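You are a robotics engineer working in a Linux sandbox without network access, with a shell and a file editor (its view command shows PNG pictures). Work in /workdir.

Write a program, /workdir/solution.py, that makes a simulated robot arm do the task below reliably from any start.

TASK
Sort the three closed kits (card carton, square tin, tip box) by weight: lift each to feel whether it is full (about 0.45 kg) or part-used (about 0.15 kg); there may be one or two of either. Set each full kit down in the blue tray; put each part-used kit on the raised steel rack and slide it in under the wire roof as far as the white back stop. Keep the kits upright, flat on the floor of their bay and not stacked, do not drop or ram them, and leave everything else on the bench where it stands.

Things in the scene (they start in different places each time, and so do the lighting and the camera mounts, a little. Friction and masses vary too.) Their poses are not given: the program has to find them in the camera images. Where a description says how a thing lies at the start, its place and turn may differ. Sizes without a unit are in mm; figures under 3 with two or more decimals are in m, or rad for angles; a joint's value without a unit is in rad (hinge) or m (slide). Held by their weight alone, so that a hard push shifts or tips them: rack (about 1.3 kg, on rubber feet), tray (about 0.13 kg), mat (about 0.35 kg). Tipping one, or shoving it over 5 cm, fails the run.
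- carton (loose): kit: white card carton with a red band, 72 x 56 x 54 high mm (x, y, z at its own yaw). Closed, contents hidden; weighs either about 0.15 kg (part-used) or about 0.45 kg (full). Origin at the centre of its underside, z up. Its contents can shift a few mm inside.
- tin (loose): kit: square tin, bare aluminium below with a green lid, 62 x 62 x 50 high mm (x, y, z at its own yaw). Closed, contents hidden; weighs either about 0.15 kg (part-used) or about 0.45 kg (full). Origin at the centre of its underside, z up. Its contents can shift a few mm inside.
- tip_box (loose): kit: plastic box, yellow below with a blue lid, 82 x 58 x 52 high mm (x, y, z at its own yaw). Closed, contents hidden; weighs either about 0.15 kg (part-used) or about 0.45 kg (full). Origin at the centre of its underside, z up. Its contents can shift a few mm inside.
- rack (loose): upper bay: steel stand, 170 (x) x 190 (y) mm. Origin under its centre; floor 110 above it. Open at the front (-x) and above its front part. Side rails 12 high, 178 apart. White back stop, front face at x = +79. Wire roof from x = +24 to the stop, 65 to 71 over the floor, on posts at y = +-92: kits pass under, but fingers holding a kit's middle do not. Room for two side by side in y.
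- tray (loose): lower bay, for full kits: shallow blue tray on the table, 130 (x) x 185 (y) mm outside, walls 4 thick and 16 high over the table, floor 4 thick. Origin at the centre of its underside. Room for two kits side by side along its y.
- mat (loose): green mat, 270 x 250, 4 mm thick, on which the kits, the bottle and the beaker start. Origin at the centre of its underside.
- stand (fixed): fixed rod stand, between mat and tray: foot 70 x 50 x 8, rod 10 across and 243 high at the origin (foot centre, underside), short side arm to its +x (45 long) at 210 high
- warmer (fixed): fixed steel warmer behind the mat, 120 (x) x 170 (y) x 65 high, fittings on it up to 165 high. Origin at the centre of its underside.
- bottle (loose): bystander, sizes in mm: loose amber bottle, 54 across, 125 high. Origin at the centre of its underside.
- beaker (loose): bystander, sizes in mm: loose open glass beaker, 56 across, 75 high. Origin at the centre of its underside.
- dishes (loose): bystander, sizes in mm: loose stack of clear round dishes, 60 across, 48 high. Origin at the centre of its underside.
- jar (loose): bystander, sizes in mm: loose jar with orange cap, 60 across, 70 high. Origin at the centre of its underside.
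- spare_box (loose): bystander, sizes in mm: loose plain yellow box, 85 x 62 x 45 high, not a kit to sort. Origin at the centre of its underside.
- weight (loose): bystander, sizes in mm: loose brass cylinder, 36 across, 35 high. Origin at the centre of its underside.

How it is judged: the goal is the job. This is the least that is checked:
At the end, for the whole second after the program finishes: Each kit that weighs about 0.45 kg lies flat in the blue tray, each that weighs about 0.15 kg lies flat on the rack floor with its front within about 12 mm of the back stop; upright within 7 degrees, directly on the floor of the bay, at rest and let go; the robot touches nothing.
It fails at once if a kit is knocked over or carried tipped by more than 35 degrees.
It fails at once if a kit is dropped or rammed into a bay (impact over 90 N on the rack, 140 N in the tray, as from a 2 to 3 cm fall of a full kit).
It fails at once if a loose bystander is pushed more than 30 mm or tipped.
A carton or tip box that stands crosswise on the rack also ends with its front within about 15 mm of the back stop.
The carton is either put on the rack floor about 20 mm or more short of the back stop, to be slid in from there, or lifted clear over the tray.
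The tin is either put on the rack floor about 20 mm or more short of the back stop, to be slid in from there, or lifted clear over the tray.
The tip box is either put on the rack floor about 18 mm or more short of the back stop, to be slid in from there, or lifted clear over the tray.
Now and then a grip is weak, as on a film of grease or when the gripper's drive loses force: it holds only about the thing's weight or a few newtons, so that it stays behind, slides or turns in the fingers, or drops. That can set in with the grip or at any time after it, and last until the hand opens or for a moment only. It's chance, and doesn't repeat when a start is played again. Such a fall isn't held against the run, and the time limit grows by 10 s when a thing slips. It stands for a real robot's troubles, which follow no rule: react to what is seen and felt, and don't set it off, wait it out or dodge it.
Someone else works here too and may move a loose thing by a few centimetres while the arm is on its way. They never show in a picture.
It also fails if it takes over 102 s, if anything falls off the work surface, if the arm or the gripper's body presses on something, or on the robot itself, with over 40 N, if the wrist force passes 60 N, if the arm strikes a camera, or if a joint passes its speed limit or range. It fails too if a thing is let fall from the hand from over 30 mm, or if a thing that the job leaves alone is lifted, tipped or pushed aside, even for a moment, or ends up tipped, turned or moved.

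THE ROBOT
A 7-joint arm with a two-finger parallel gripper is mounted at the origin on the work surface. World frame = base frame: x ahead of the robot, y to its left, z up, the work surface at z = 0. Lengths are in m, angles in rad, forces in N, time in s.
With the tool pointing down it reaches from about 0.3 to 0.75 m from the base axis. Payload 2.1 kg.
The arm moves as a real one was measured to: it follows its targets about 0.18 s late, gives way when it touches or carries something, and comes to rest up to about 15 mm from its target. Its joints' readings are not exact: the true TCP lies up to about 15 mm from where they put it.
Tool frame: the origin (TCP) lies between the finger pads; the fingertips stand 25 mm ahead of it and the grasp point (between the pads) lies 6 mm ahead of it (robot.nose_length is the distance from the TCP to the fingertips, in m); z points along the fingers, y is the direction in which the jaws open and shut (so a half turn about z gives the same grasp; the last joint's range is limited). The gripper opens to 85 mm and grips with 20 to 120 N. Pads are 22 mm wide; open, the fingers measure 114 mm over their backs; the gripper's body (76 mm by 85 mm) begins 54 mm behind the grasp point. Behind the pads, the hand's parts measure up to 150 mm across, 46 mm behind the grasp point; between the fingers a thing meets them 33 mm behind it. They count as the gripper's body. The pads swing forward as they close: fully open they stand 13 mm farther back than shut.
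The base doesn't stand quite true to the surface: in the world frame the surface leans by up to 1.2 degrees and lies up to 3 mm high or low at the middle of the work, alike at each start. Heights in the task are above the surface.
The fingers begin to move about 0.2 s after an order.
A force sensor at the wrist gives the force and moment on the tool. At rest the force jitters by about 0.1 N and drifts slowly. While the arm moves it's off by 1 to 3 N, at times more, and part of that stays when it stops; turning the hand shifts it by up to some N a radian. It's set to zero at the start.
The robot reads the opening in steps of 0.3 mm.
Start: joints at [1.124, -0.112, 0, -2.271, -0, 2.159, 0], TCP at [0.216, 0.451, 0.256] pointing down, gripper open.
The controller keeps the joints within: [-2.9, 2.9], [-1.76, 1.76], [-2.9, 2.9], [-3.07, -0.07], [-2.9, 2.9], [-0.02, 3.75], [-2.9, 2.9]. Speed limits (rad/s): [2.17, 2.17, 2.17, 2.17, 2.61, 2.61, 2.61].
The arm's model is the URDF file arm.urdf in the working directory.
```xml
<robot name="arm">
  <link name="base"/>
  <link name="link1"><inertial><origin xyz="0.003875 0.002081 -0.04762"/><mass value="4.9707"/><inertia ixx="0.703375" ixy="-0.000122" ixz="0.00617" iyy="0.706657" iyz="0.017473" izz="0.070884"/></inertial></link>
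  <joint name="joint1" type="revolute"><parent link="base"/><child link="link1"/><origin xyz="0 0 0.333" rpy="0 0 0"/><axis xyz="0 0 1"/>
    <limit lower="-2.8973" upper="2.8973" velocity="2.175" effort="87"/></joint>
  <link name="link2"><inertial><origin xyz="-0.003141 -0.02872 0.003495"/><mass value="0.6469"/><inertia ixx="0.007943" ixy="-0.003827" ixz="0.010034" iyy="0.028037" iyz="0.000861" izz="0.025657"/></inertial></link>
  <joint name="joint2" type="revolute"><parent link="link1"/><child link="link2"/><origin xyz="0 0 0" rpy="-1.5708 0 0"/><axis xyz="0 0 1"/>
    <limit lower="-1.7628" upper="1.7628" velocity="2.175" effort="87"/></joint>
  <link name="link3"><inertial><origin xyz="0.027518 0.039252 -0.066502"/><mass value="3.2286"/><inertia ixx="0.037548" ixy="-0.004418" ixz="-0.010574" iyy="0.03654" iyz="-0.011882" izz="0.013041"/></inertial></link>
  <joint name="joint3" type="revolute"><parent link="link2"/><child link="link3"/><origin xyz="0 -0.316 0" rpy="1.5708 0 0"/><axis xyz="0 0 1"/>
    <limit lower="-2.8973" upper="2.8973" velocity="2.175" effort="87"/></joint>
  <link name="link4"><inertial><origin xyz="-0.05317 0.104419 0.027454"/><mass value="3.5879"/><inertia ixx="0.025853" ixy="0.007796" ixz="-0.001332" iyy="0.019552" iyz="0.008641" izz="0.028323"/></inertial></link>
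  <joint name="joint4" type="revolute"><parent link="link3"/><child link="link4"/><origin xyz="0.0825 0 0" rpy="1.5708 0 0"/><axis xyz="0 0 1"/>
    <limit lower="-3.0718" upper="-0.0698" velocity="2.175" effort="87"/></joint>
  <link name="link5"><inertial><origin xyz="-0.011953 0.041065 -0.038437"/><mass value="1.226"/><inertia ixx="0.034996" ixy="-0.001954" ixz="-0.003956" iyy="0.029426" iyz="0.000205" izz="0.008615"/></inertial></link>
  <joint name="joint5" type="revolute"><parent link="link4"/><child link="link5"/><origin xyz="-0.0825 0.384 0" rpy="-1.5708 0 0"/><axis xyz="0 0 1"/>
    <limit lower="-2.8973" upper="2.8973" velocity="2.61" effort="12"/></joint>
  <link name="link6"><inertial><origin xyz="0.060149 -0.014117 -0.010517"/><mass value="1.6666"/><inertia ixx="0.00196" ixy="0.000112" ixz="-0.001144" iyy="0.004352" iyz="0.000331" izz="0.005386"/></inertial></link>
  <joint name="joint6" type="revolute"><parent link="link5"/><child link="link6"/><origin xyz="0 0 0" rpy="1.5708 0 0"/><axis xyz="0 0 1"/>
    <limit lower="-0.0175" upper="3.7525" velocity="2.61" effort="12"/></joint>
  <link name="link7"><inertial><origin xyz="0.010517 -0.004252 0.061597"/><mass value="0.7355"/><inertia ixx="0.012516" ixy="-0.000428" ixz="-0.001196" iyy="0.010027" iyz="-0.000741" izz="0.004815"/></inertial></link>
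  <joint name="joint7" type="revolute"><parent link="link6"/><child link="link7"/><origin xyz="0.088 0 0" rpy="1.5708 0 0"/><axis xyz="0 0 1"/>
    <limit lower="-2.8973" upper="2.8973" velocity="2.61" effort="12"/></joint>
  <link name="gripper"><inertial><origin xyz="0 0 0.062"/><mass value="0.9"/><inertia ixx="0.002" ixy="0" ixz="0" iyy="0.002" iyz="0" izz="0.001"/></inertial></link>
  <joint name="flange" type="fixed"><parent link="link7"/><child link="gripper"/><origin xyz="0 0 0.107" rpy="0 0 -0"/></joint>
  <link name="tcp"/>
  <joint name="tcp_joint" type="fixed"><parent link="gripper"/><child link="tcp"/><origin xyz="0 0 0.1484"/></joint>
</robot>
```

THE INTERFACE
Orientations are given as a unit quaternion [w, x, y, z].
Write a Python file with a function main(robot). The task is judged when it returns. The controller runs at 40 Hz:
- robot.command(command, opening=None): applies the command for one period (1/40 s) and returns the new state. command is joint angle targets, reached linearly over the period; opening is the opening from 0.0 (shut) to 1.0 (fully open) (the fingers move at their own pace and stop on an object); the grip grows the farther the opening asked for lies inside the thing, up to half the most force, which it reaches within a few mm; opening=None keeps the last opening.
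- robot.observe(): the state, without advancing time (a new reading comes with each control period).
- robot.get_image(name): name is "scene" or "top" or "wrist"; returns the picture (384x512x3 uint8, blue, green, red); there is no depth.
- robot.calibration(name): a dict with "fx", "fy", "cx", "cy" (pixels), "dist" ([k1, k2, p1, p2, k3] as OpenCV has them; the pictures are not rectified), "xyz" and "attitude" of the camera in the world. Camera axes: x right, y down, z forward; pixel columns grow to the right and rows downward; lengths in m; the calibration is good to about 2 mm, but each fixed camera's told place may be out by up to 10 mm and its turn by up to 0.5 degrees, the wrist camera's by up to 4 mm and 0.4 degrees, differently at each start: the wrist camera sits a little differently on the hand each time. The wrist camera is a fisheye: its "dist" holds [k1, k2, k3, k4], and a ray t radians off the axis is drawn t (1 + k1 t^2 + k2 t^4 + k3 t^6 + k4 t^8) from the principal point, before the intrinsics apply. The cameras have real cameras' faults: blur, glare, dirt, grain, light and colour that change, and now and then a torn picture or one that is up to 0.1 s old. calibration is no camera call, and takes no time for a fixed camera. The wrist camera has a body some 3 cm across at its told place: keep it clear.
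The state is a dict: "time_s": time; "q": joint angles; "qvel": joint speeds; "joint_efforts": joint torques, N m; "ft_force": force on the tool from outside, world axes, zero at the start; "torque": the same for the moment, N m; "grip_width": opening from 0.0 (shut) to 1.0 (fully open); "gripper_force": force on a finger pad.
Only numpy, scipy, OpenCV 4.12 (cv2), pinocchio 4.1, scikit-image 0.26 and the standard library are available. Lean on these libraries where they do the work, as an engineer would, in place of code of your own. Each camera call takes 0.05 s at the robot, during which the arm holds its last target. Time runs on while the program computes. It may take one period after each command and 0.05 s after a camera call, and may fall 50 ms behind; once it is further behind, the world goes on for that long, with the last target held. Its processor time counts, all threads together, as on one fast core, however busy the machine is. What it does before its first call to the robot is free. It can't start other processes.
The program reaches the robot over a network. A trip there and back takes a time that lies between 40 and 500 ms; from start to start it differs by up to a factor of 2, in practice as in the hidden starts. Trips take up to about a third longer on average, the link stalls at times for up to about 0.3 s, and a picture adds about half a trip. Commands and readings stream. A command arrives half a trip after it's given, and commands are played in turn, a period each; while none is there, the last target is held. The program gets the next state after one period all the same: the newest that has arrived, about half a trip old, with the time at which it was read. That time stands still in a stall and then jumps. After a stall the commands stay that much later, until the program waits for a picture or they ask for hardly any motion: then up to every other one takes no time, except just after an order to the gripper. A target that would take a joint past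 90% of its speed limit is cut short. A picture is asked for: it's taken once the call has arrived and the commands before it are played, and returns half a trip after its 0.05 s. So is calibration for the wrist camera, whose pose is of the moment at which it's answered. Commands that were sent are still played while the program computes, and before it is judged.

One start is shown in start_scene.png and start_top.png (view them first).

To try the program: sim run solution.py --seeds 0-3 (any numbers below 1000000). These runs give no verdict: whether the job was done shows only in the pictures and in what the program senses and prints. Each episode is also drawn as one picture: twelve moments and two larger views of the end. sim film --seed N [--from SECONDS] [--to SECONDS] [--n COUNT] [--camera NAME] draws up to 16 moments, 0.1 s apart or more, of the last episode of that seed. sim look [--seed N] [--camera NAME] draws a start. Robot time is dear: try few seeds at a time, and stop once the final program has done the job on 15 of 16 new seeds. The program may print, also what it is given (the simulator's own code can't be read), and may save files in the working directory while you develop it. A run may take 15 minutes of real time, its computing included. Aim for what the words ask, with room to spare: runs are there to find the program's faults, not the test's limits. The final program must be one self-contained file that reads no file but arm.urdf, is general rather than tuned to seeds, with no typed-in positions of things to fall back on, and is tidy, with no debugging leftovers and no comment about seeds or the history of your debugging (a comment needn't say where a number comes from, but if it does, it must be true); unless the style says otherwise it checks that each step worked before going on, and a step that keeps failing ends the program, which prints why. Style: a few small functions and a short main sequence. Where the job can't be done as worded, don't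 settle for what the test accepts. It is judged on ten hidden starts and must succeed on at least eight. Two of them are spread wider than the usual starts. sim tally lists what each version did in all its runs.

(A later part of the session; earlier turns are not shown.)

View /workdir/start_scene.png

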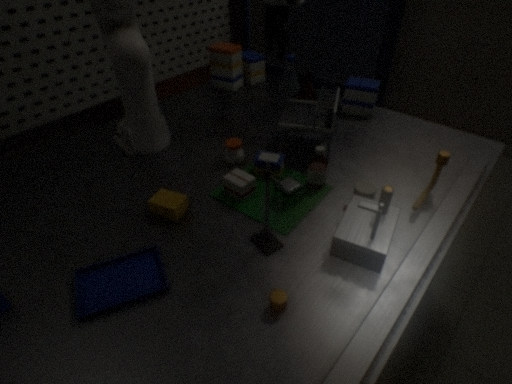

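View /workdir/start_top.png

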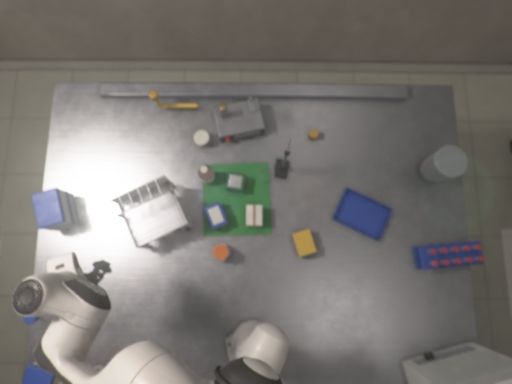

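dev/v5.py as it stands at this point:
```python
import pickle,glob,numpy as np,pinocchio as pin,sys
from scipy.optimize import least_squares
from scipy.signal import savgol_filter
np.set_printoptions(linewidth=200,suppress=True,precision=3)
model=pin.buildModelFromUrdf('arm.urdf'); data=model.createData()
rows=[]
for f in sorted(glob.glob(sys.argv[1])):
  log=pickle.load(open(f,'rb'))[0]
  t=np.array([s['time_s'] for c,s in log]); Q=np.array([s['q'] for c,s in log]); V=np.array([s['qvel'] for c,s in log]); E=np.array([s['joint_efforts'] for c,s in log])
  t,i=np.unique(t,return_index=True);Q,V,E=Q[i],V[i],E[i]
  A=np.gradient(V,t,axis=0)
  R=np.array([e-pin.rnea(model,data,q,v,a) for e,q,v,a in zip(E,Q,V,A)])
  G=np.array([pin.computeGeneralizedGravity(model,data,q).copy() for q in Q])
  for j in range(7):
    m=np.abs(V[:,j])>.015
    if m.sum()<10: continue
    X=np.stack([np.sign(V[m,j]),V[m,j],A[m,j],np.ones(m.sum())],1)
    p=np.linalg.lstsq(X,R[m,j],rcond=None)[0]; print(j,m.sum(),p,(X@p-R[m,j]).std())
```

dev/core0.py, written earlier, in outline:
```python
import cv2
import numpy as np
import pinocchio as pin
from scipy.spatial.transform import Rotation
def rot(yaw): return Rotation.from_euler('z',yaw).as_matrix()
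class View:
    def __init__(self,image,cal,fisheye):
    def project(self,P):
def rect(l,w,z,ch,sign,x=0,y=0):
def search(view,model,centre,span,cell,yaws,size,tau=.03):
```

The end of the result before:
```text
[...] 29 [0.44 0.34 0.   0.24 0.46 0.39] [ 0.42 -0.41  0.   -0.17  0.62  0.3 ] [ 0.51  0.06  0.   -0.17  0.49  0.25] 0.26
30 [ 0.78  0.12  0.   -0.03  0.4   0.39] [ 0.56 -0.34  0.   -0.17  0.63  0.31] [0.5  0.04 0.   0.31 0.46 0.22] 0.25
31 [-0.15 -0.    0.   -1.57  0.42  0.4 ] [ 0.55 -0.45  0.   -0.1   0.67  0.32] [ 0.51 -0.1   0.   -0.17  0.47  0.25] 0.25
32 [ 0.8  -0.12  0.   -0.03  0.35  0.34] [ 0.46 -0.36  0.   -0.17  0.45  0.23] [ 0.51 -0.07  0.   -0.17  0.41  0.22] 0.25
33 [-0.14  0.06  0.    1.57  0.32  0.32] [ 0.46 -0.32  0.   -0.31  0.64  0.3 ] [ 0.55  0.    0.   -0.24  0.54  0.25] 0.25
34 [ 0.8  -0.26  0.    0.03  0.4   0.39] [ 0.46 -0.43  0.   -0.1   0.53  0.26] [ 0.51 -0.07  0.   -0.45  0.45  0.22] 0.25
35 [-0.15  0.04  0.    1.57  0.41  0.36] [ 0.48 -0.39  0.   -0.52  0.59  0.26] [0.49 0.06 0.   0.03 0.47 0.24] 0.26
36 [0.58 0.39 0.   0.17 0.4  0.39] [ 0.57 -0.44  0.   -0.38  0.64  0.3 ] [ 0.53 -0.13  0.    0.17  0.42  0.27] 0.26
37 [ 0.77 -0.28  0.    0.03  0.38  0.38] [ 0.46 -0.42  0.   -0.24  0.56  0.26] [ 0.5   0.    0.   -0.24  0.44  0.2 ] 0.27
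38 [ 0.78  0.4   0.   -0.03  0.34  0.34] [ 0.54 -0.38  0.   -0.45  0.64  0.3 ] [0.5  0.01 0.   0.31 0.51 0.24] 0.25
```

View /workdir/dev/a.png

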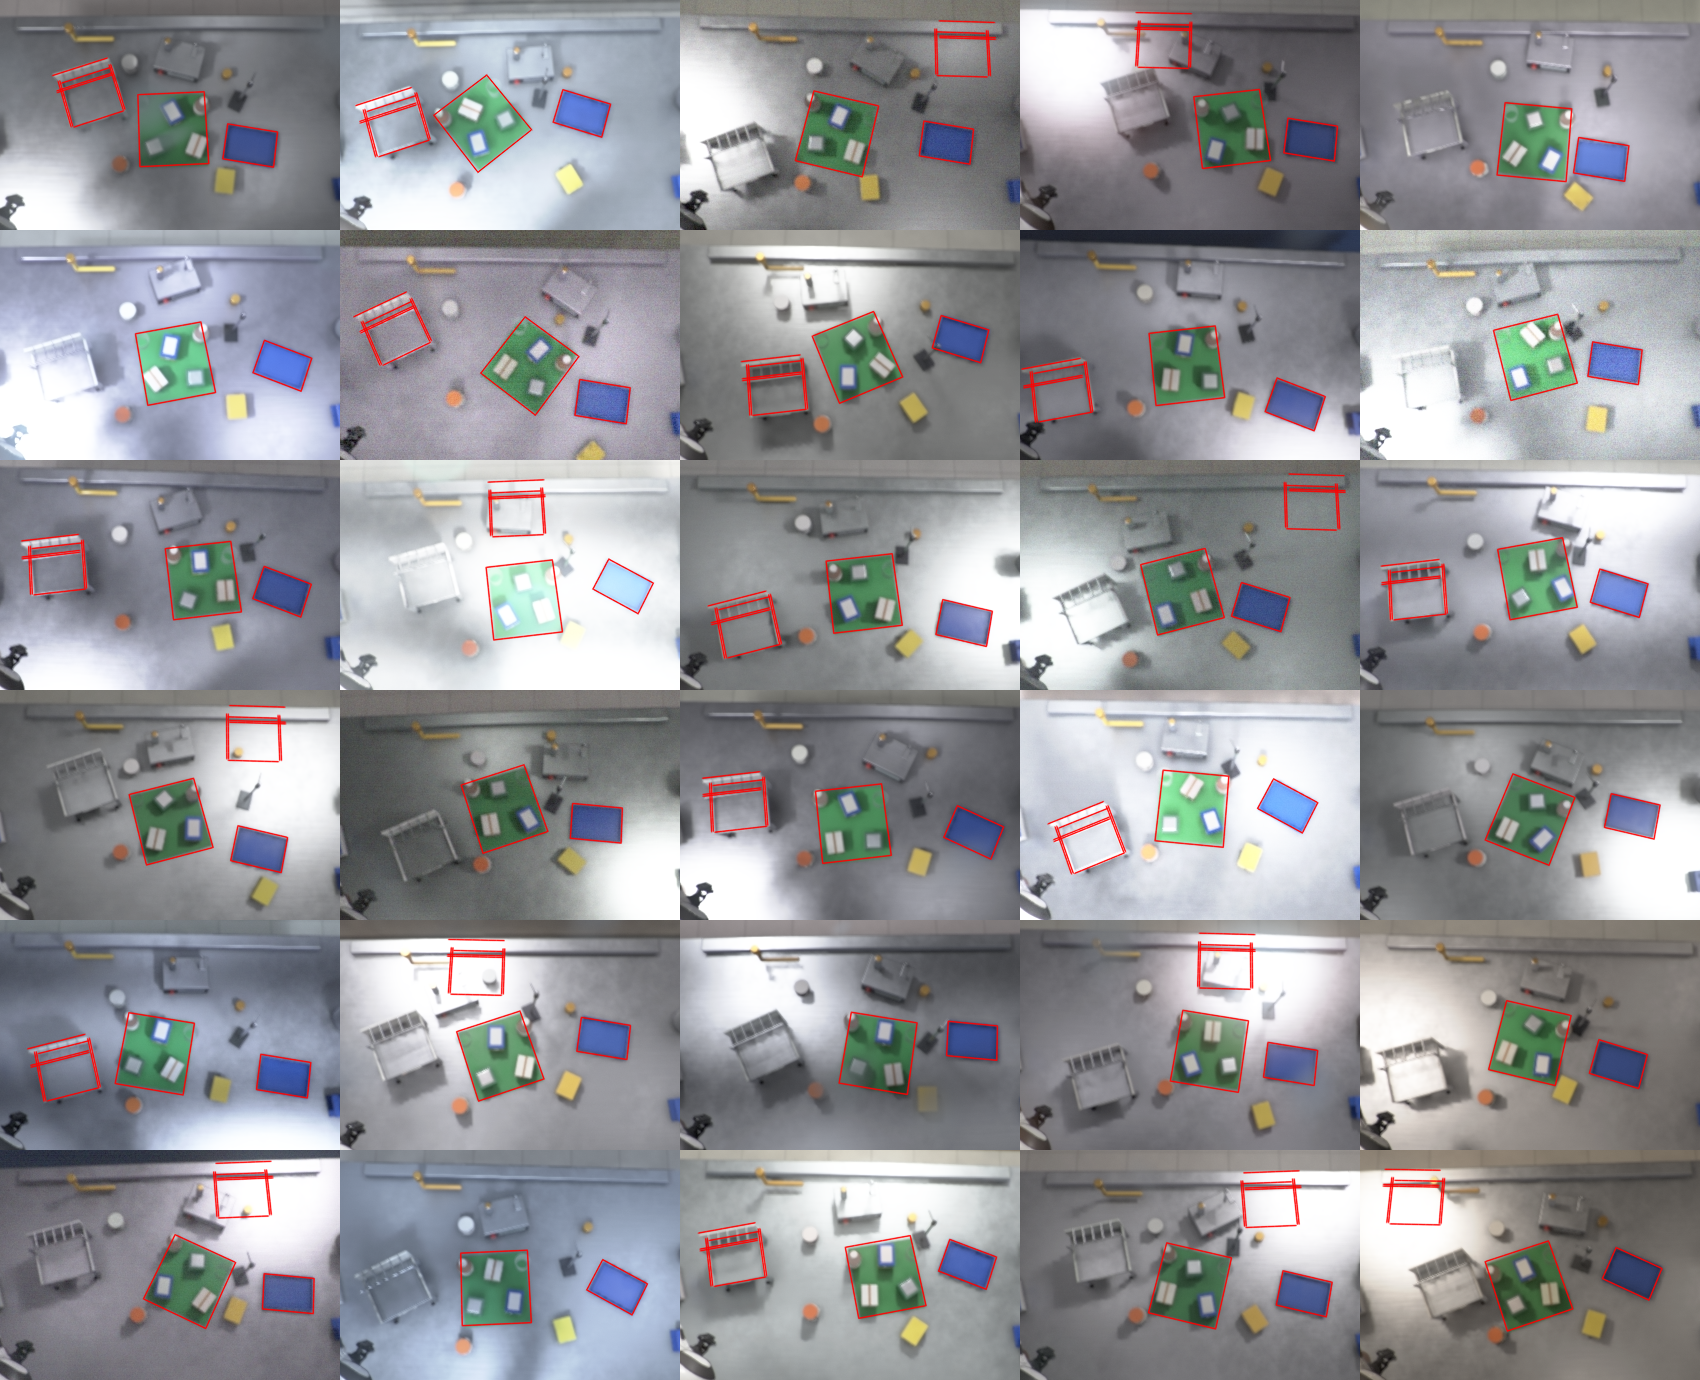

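```bash
cd /workdir; cat > dev/arm0.py <<'E'
STIFFNESS=np.array([40,30,50,25,35,25,10.]); DAMPING=np.array([4,6,5,5,3,2,1.])
HS=np.array([400]*3+[15]*3); HD=np.array([37]*3+[2]*3)
FRICTION=np.array([.42,1.2,.4,1.2,.4,.43,.53]); BIAS=np.array([-.42,-.57,.14,-.27,0,-.09,0])
model=pin.buildModelFromUrdf('arm.urdf'); data=model.createData(); TCP=model.getFrameId('tcp'); FL=model.getFrameId('gripper')
def fk(q):
    pin.framesForwardKinematics(model,data,np.asarray(q,float)); return data.oMf[TCP].copy()
def frame(p): return pin.SE3(pin.rpy.rpyToMatrix(np.pi,-p[4],p[3]),np.array(p[:3]))
def ik(p,q):
    T=frame(p); q=q.copy()
    for i in range(30):
        e=pin.log6(fk(q).actInv(T)).vector
        if np.linalg.norm(e)<1e-5:break
        J=pin.computeFrameJacobian(model,data,q,TCP); J[:,2]=0
        q+=J.T@np.linalg.solve(J@J.T+1e-6*np.eye(6),e)
    return q
class Arm:
    def __init__(s,robot):
        s.robot=robot; s.state=robot.observe(); s.q=np.array(s.state['q']); s.q[2]=0; T=fk(s.q); s.pose=np.r_[T.translation,np.arctan2(T.rotation[1,0],T.rotation[0,0]),0]; s.log=[]; s.opening=1.
    def send(s,q,v=np.zeros(7),a=np.zeros(7)):
        J=pin.computeFrameJacobian(model,data,q,FL,pin.LOCAL_WORLD_ALIGNED)
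        tau=pin.rnea(model,data,q,v,a).copy(); tau-=pin.computeGeneralizedGravity(model,data,q)
        tau+=.05*a+DAMPING*v+J.T@(HD*(J@v))+FRICTION*np.tanh(v/.005)+BIAS
        c=q+np.linalg.solve(np.diag(STIFFNESS)+J.T@(HS[:,None]*J),tau)
        s.state=s.robot.command(c,s.opening); s.q=q; s.log.append((c,dict(s.state,des=q)))
    def move(s,p,speed=.45):
        p=np.array(p,float); d=np.linalg.norm((p-s.pose)*[1,1,1,.25,.25]); T=max(.4,np.sqrt(5.77*d/1.3),1.875*d/speed)
        u=np.linspace(0,1,int(T/DT)+1); u=u**3*(10-15*u+6*u*u); Q=[s.q]
        for x in u: Q.append(ik(s.pose+x*(p-s.pose),Q[-1]))
        Q=np.array(Q[1:]+Q[-1:]); V=np.gradient(Q,DT,axis=0); A=np.gradient(V,DT,axis=0)
        for x in zip(Q,V,A): s.send(*x)
        s.pose=p
    def hold(s,t):
        for i in range(int(t/DT)): s.send(s.q)
E
cat > dev/p2.py <<'E'
import pickle,time,os
def main(robot):
    arm=Arm(robot); shots=[]
    def shot(n):
        im=robot.get_image(n); c=robot.calibration(n); arm.send(arm.q); shots.append((n,im,c,arm.state)); return View(im,c,n=='wrist')
    v=shot('top'); shot('scene')
    rack=search(v,RACK,(.48,.36,0),.17,.005,np.radians(np.arange(-20,45,3)),.14)[0]
    mat=search(v,MAT,(.45,0,0),.3,.008,np.radians(np.arange(-45,45,4)),.2,.1)[0]
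    print(rack,mat)
    def go(o,x,y,z,yaw=0,tilt=0):
        p=np.r_[o[:3]+rot(o[3])@[x,y,z],o[3]+yaw,tilt]; arm.move(p); arm.hold(.4); shot('wrist')
        print(round(arm.state['time_s'],1),np.round((fk(arm.state['q']).translation-p[:3])*1e3,1),np.round((arm.state['q']-arm.q)*1e3),np.round(arm.state['ft_force'],2))
    arm.move(arm.pose+[0,0,.05,0,0])
    go(rack,.04,0,.33); go(rack,.08,0,.27); go(rack,.02,0,.26); go(rack,-.03,.045,.24); go(rack,-.03,.045,.19);go(rack,-.035,.045,.19);go(rack,-.035,.04,.19)
    go(rack,-.06,-.045,.19,0,.3); go(rack,-.03,-.045,.3); go(mat,.04,0,.3)
    pickle.dump((arm.log,shots,rack,mat),open(f'dev/q_{int(time.time()*1e3)}_{os.getpid()}.pkl','wb'))
E
cat dev/core0.py dev/arm0.py dev/p2.py > dev/probe2.py; sim run dev/probe2.py --seeds 1-3
cat > dev/v7.py <<'E'
import pickle,glob,cv2,numpy as np
for k,f in enumerate(sorted(glob.glob('dev/q_*.pkl'))):
    log,shots,*_=pickle.load(open(f,'rb'))
    im=[s[1] for s in shots]
    cv2.imwrite(f'dev/p{k}.png',np.vstack([np.hstack(im[i:i+3]) for i in(0,3,6,9)]))
E
python dev/v7.py; python dev/v5.py 'dev/q_*.pkl'
```

```text
seed 1: ran (17.42 s)
  peaks (forces smoothed over 0.04 s; joint_speed as a share of its limit): {'wrist_N': 3.68, 'joint_speed': 0.64}
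  printed:
    [0.525      0.415      0.         0.33161256] [0.538      0.12       0.         0.68067841]
    3.4 [-0.8 -1.8 -0.2] [  0.  -8.  -2. -13.   0.   5.   1.] [-0.76  0.09 -0.15]
    4.7 [-1.3 -2.   0.2] [  1.  -8.  -2. -13.   0.   2.   4.] [-0.65 -0.06 -0.21]
    6.0 [ 2.4 -2.   1.4] [ -6.   7.   1.  16.   0. -16.  -1.] [-0.65 -0.03  0.29]
    7.4 [ 2.1 -1.9  0.7] [-10.   2.   5.   5.   0.  -5.  -2.] [-0.26 -0.08  0.17]
    8.7 [ 1.5 -2.4  0.7] [-10.  -1.   5.   1.   0.  -5.  -2.] [-0.74 -0.02 -0.12]
    9.9 [ 1.2 -2.2  0.7] [-9. -2.  5. -0.  0. -3. -0.] [-0.53  0.21  0.19]
    11.1 [-0.9 -0.1  0.6] [-5. -2.  5. -1.  0. -3.  5.] [-0.22  0.04  0.02]
    12.6 [ 0.3  0.9 -0.6] [ -4.   5.   5.   9.  10. -11.  -4.] [-0.59  0.06  0.34]
    14.2 [ 0.1 -3.3  0.2] [ -3.  -8.   5. -10. -18.   5.  13.] [-0.24  0.01 -0.13]
    16.0 [ 0.7 -2.4  0.3] [  2.   1.  -0.   2. -18.  -3.  18.] [-0.41  0.15 -0.02]
seed 2: ran (18.4 s, 0.07 s of it while the program computed)
  peaks (forces smoothed over 0.04 s; joint_speed as a share of its limit): {'wrist_N': 2.06, 'joint_speed': 0.6}; upsets: ['rack was moved 19 mm at 8.0 s']
  printed:
    [0.42       0.345      0.         0.33161256] [ 0.506      0.048      0.        -0.2268928]
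    3.3 [ 0.2 -1.3 -0.5] [ 2. -2. -4. -4.  0.  3. -0.] [-0.08 -0.41  0.17]
    4.7 [-0.4 -1.4 -0.1] [ 2. -2. -4. -3.  0. -1.  4.] [ 0.05 -0.13  0.3 ]
    6.1 [ 2.9 -2.1  0.4] [-8.  4.  2.  7.  0. -6. -2.] [-0.18 -0.18  0.27]
    7.5 [ 2.8 -2.2  0.2] [-13.   2.   7.   4.   0.  -4.  -4.] [-0.16 -0.23  0.1 ]
    8.9 [ 2.3 -2.5  0.3] [-13.   1.   7.   3.   0.  -5.  -4.] [ 0.02 -0.25  0.2 ]
    10.2 [ 1.7 -2.   0.1] [-12.   0.   6.   1.   0.  -3.  -0.] [-0.16 -0.37 -0.01]
    11.4 [-0.6  0.2  0.2] [-6.  0.  6.  2.  0. -4.  5.] [ 0.13 -0.23  0.06]
    13.0 [ 0.1  1.  -1. ] [ -3.   7.   6.   8.  11. -10.  -3.] [-0.31 -0.4  -0.16]
    14.6 [ 0.7 -2.6 -0.5] [ -4.  -4.   6.  -7. -19.   5.  15.] [-0.09 -0.07 -0.07]
    17.0 [-0.1 -3.  -0.4] [  5.  -1.  -4.  -3. -19.   2.  10.] [-0.09 -0.35 -0.13]
seed 3: ran (19.48 s, 0.2 s of it while the program computed)
  peaks (forces smoothed over 0.04 s; joint_speed as a share of its limit): {'wrist_N': 19.2, 'joint_speed': 0.66}; upsets: ['rack was moved 25 mm at 4.7 s']
  printed:
    [0.625      0.23       0.         0.33161256] [ 0.506      -0.136       0.          0.12217305]
    4.2 [-1.  -1.2 -0.1] [  3.  -6.  -5. -10.   0.   4.   2.] [-0.13 -0.12 -0.43]
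    5.7 [-1.9 -0.8  0.2] [  4.  -9.  -5. -13.   0.   3.   3.] [ 0.08 -0.22 -0.24]
    7.1 [ 1.2 -1.3  1.2] [  2.   8.  -5.  18.   0. -18.   1.] [-0.11 -0.23 -0.11]
    8.5 [ 1.4 -2.8  0.7] [-9.  1.  4.  3.  0. -4. -3.] [ 0.09 -0.52 -0.24]
    9.9 [ 1.9 -2.5  8.6] [ -9.  -9.   4.   9.  -1. -17.  -2.] [-0.94 -0.44  3.88]
    11.2 [ 6.1 -1.   8.6] [-10.  -6.   4.  10.  -1.   1.  -3.] [1.51 0.17 3.36]
    12.5 [4.5 3.6 8.6] [-2. -5.  4. 12. -1.  0.  3.] [1.   0.87 3.32]
    14.1 [-0.   0.8 -0.5] [ -1.   3.   3.   5. -21.  -7.  21.] [-0.18  0.05 -0.5 ]
    15.8 [-1.9 -0.5  0.4] [ -6.  -9.   3. -13.   9.   7.  -2.] [ 0.34 -0.3  -0.38]
    18.0 [0.2 2.  0.3] [ 5.  0. -4.  2.  9. -3.  5.] [ 0.02 -0.05 -0.15]
seed 1 drawn, picture: /workdir/pics/film_5_1.png
seed 2 drawn, picture: /workdir/pics/film_5_2.png
seed 3 drawn, picture: /workdir/pics/film_5_3.png
3 run
0 176 [ 0.811 -0.958  0.018 -0.158] 0.31189366403292235
1 281 [ 0.999 -0.239 -0.452  0.002] 1.6507503494476754
2 29 [ 0.353 -5.136 -1.103  0.053] 0.15375189543487533
3 289 [ 1.609 -0.355  0.097 -0.497] 0.884071364445993
4 21 [ 0.897 -0.003 -0.006  0.155] 0.25254871005453206
5 280 [ 0.405 -0.043  0.066 -0.149] 0.22975936314391598
6 179 [ 0.534  0.066  0.048 -0.006] 0.052174854538708154
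0 200 [ 0.68  -0.57  -0.035 -0.008] 0.18795631498854456
1 267 [ 1.138 -0.329 -0.02  -0.37 ] 0.4780341929312125
2 18 [ 0.269 -2.879 -0.807  0.041] 0.06356070227627736
3 280 [ 1.215  0.056  0.091 -0.281] 0.3448169090716935
4 50 [ 1.042 -0.104  0.089  0.192] 0.04098005645997337
5 253 [ 0.468 -0.055  0.072 -0.075] 0.14646717585268046
6 205 [ 0.525  0.001  0.038 -0.003] 0.05251706202149808
0 208 [ 0.782 -0.467  0.018  0.088] 0.15868001403712428
1 257 [ 1.09   0.361  0.065 -0.54 ] 0.18258718980807917
2 26 [  0.804 -11.366  -0.091   0.117] 0.11825173998152198
3 263 [ 1.237 -0.111  0.072 -0.283] 0.14752522275801733
4 53 [ 0.987 -0.006  0.088  0.181] 0.04455954183509183
5 236 [ 0.485 -0.067  0.077 -0.062] 0.05970116983123371
6 188 [ 0.558 -0.124  0.034 -0.015] 0.0499895835457178
```

View /workdir/dev/p0.png

View /workdir/dev/p1.png

View /workdir/dev/p2.png

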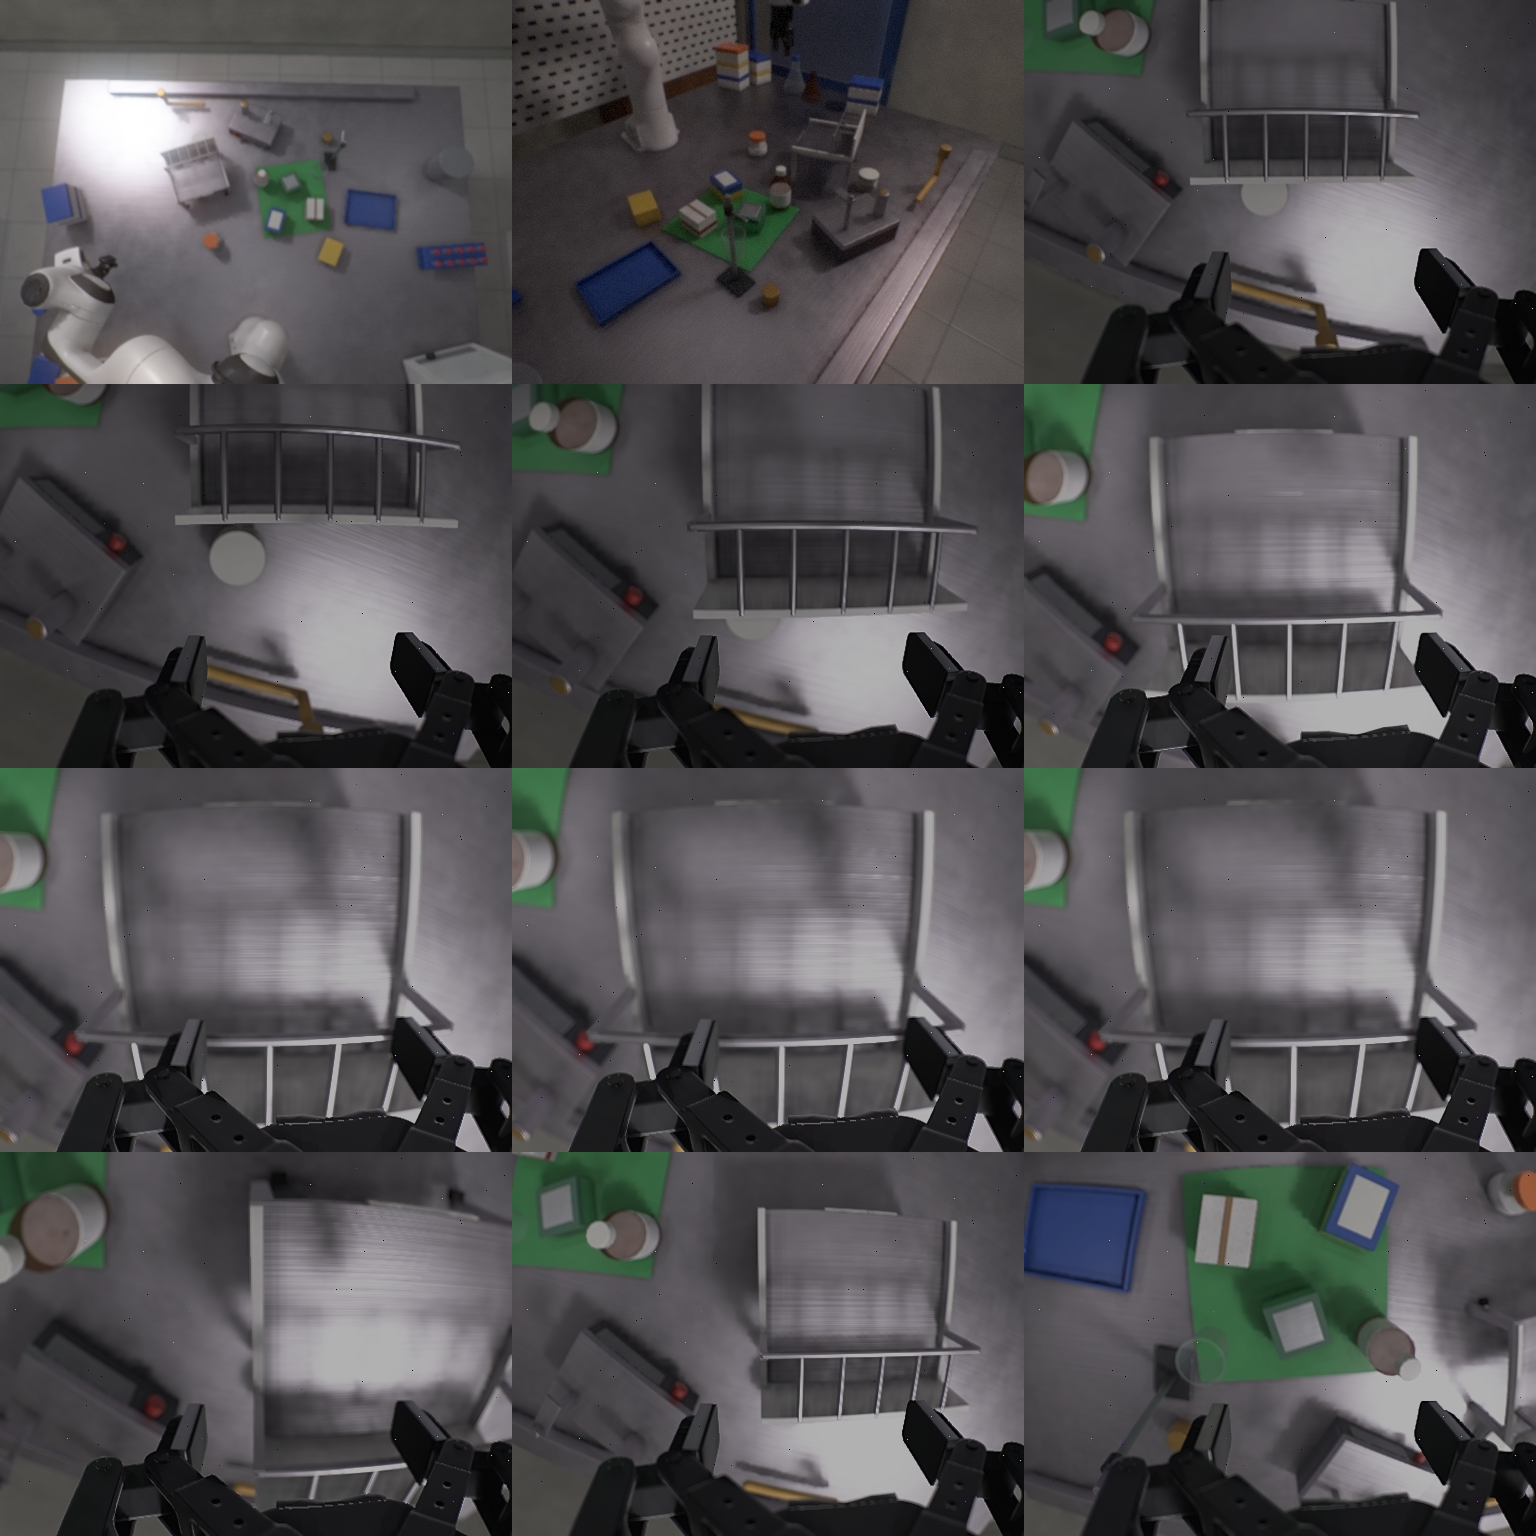

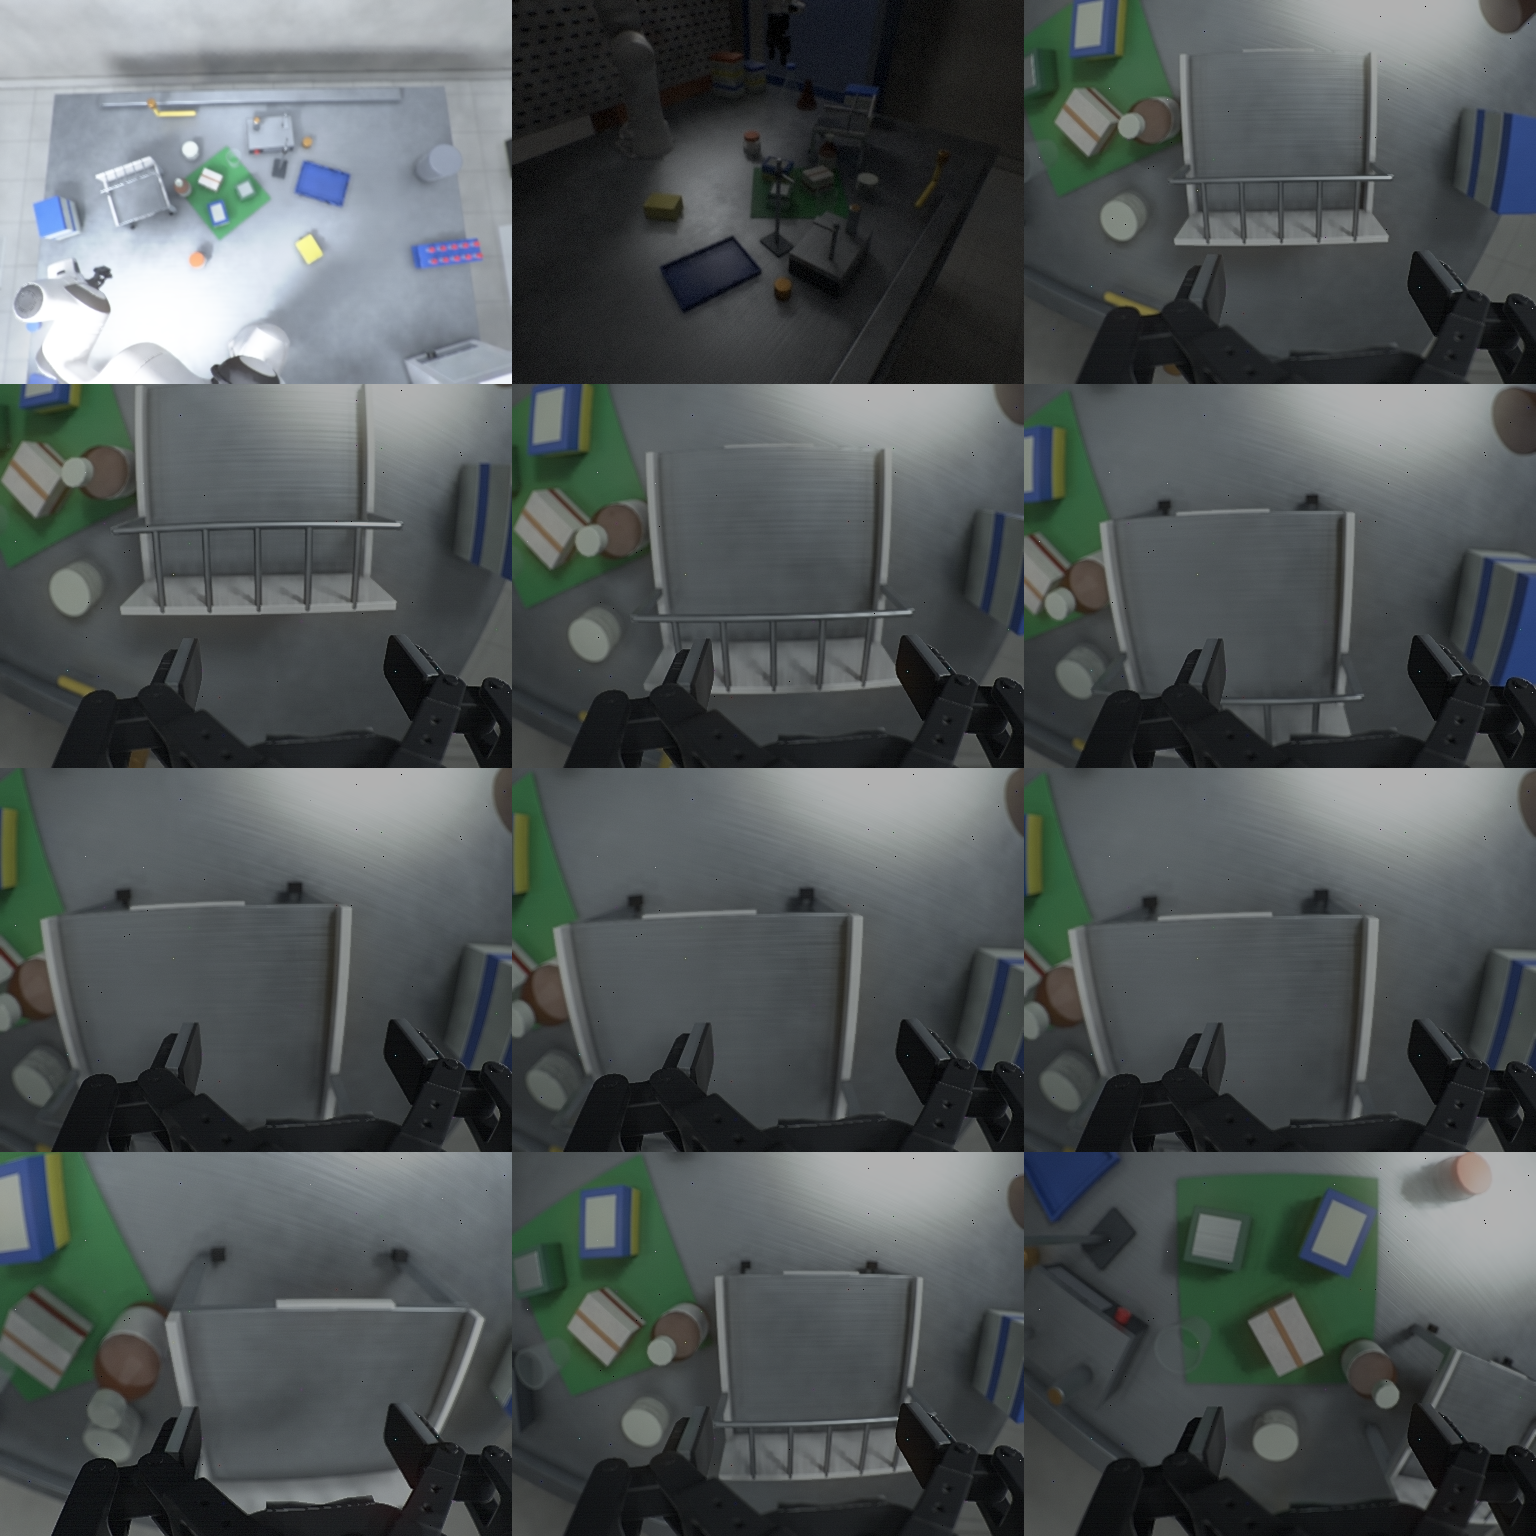

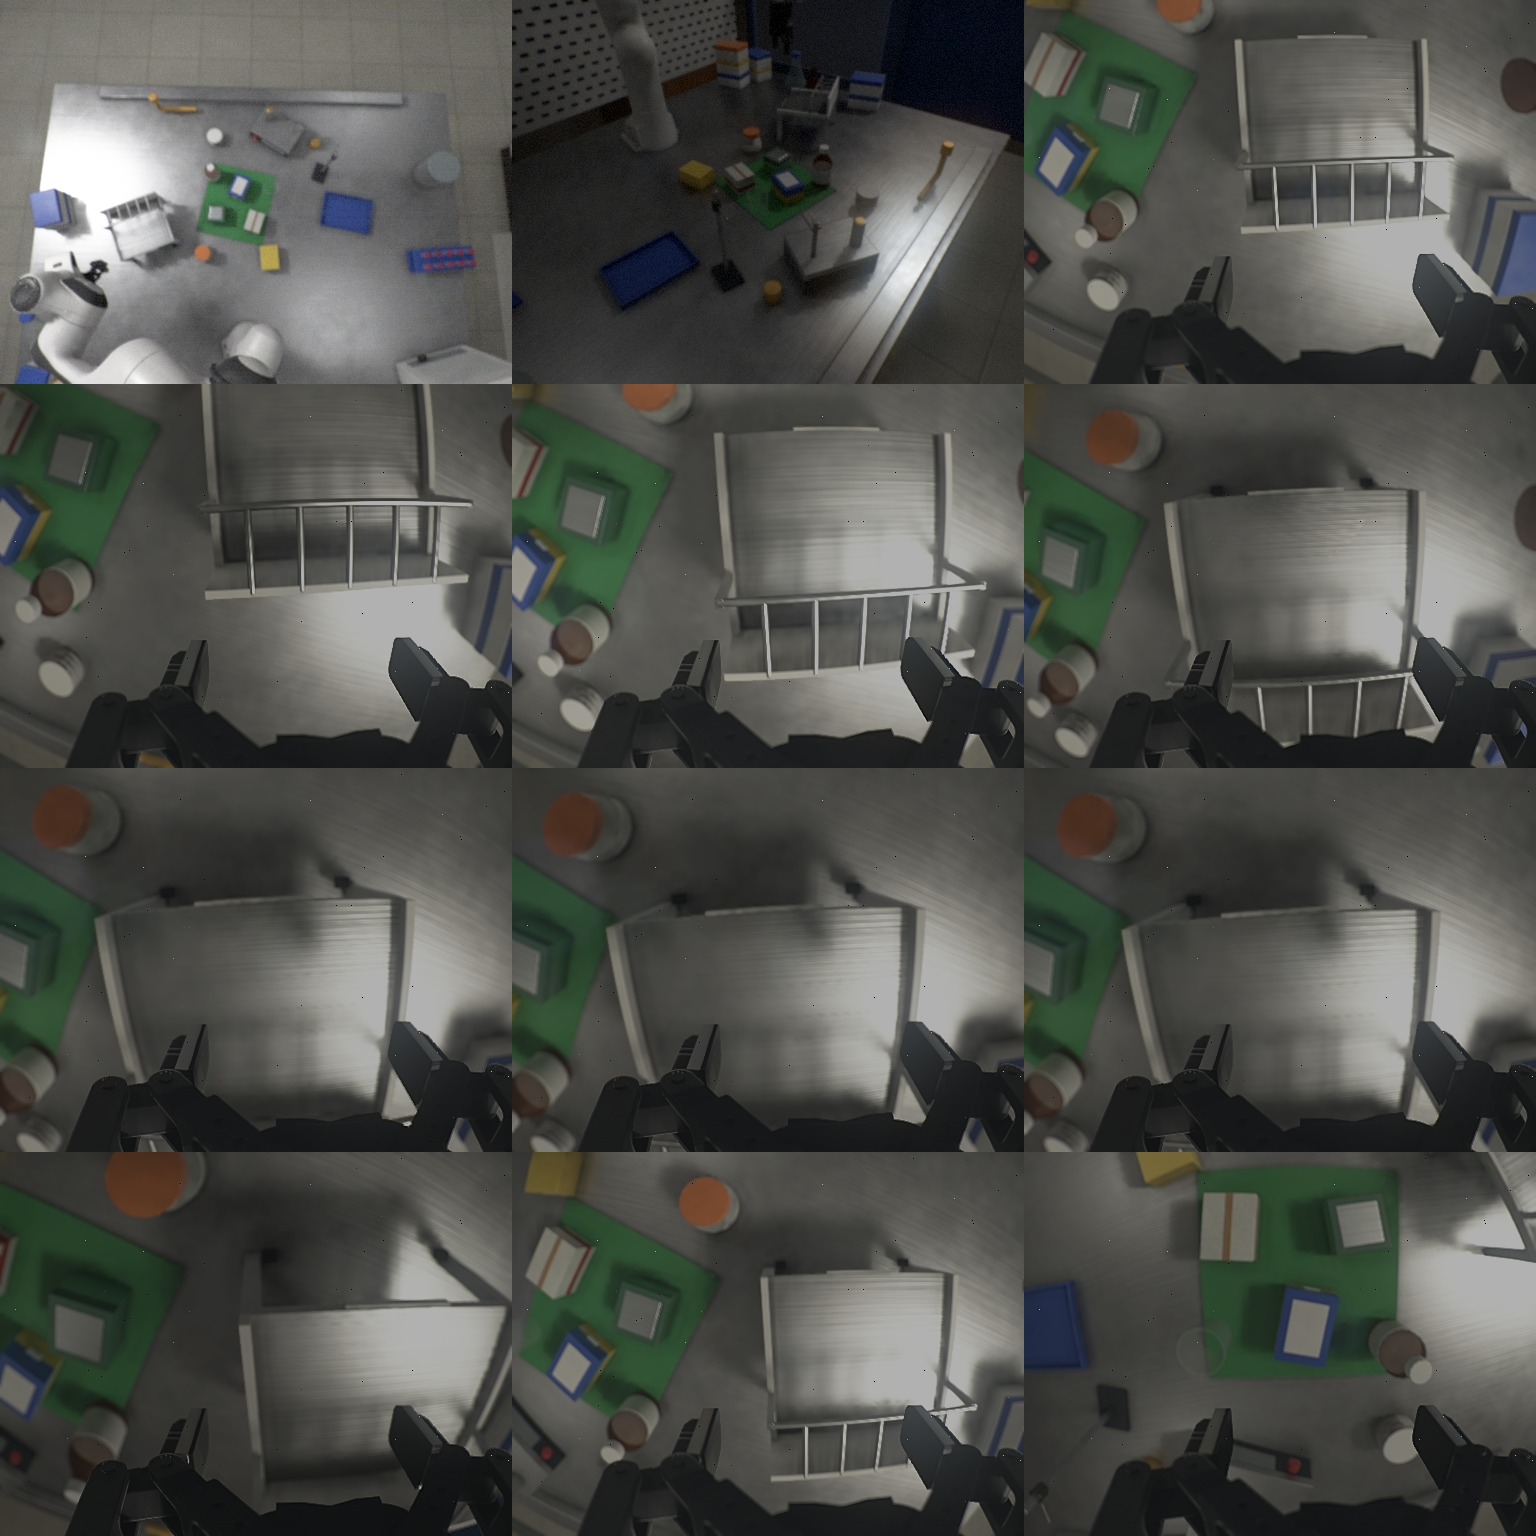

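```bash
cd /workdir; cat >> dev/core0.py <<'E'
from scipy.optimize import least_squares
def samples(model,step=.004):
    P,T,C,S,I=[],[],[],[],[]
    for k,(a,b,ch,s) in enumerate(model):
        a,b=np.array(a)/1e3,np.array(b)/1e3; L=np.linalg.norm(b-a); n=max(2,int(L/step))
        for u in (np.arange(n)+.5)/n: P.append(a+u*(b-a)); T.append((b-a)/L); C.append(ch); S.append(s); I.append(k)
    return map(np.array,(P,T,C,S,I))
def refine(view,model,p,rs=(8,5,3,3),verbose=False):
    P,T,C,S,I=samples(model); x0=np.r_[p[:3],0,0,p[3]]; x=x0.copy()
    W=lambda x,P:P@pin.rpy.rpyToMatrix(x[3:]).T+x[:3]
    for r in rs:
        uv=view.project(W(x,P)); t=view.project(W(x,P+T*1e-3))-uv; mmpx=np.linalg.norm(t,axis=1); t/=mmpx[:,None]; n=np.c_[t[:,1],-t[:,0]]
        o=np.arange(-r-1,r+1.1,.5); G=np.zeros((len(P),len(o)))
        for ch in set(C):
            m=C==ch
            G[m]=sum(cv2.remap(view.ch[ch],(uv[m,None]+o[:,None]*n[m,None]+k*t[m,None]).astype(np.float32),None,cv2.INTER_LINEAR) for k in(-2,0,2))/3
        G=G[:,4:]-G[:,:-4]; o=o[2:-2]; G=np.where(S[:,None]==0,np.abs(G),G*S[:,None])
        k=(G*np.exp(-.5*(o/r)**2)).argmax(1).clip(1,len(o)-2); i=np.arange(len(P)); a,b,c=G[i,k-1],G[i,k],G[i,k+1]
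        d=o[k]+.25*np.clip((a-c)/np.minimum(a-2*b+c,-1e-9),-2,2); ok=(b>.03)&(uv>4).all(1)&(uv<[508,255]).all(1)
        tg=uv+d[:,None]*n; w=np.sqrt(np.clip(b/.15,0,1))*ok
        f=lambda x:np.r_[w*((view.project(W(x,P))-tg)*n).sum(1),(x-x0)/[.05,.05,.02,.004,.004,.2]]
        x=least_squares(f,x,loss='cauchy',f_scale=1,x_scale=[.001]*3+[.01]*3,max_nfev=6).x
    e=((tg-view.project(W(x,P)))*n).sum(1)/mmpx
    return x,[np.median(e[(I==k)&ok]) if ((I==k)&ok).sum()>2 else np.nan for k in range(len(model))]
def rectify(view,x,z,half=.12,cell=.0004):
    ax=np.arange(-half,half,cell); X,Y=np.meshgrid(ax,ax,indexing='ij')
    uv=view.project(np.dstack([X,Y,X*0+z])@pin.rpy.rpyToMatrix(x[3:]).T+x[:3]).astype(np.float32)
    im=cv2.remap(view.image,uv,None,cv2.INTER_CUBIC); im=cv2.convertScaleAbs(im,alpha=1.5)
    for g in np.arange(-round(half,2)+.02,half,.02):
        for h in np.arange(-round(half,2)+.02,half,.02): cv2.circle(im,(round((g+half)/cell),round((h+half)/cell)),1,(0,0,255),-1)
    return im
E
cat > dev/t2.py <<'E'
import pickle,glob,time,sys
sys.path.insert(0,'dev')
from core0 import *
np.set_printoptions(linewidth=200,suppress=True,precision=3)
M=rect(170,6,122,'grey',1,0,92)[:3]+rect(170,6,122,'grey',1,0,-92)[:3]+[((-85,89,110),(-85,-89,110),'grey',0),((79,89,110),(79,-89,110),'grey',1)]
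out=[]
for f,i in [(1,2),(1,10),(2,4)]:
    log,shots,rack,mat=pickle.load(open(sorted(glob.glob('dev/q_*.pkl'))[f],'rb'))
    v=View(shots[i][1],shots[i][2],True)
    p=search(v,M,rack[:3],.05,.002,rack[3]+np.radians(np.arange(-10,11,1)),.14)[0]; x,e=refine(v,M,p); print(rack,p,x,np.array(e))
    out.append(np.vstack([rectify(v,x,.11),rectify(v,x,.178)]))
cv2.imwrite('dev/a.png',np.hstack(out))
E
python dev/t2.py
```

View /workdir/dev/a.png

```text
[0.525 0.415 0.    0.332] [0.541 0.397 0.    0.349] [ 0.542  0.396  0.005 -0.017 -0.018  0.342] [-0.449    nan -0.361 -1.488    nan -0.669  0.15   0.02 ]
[0.525 0.415 0.    0.332] [0.541 0.399 0.    0.349] [ 0.537  0.398  0.004  0.    -0.     0.351] [-0.414    nan -0.432 -0.5      nan -1.302  0.043    nan]
[0.42  0.345 0.    0.332] [0.378 0.369 0.    0.384] [ 0.377  0.369  0.003  0.001 -0.001  0.388] [-0.372    nan -0.186 -0.409    nan -1.104  0.293  0.069]
```

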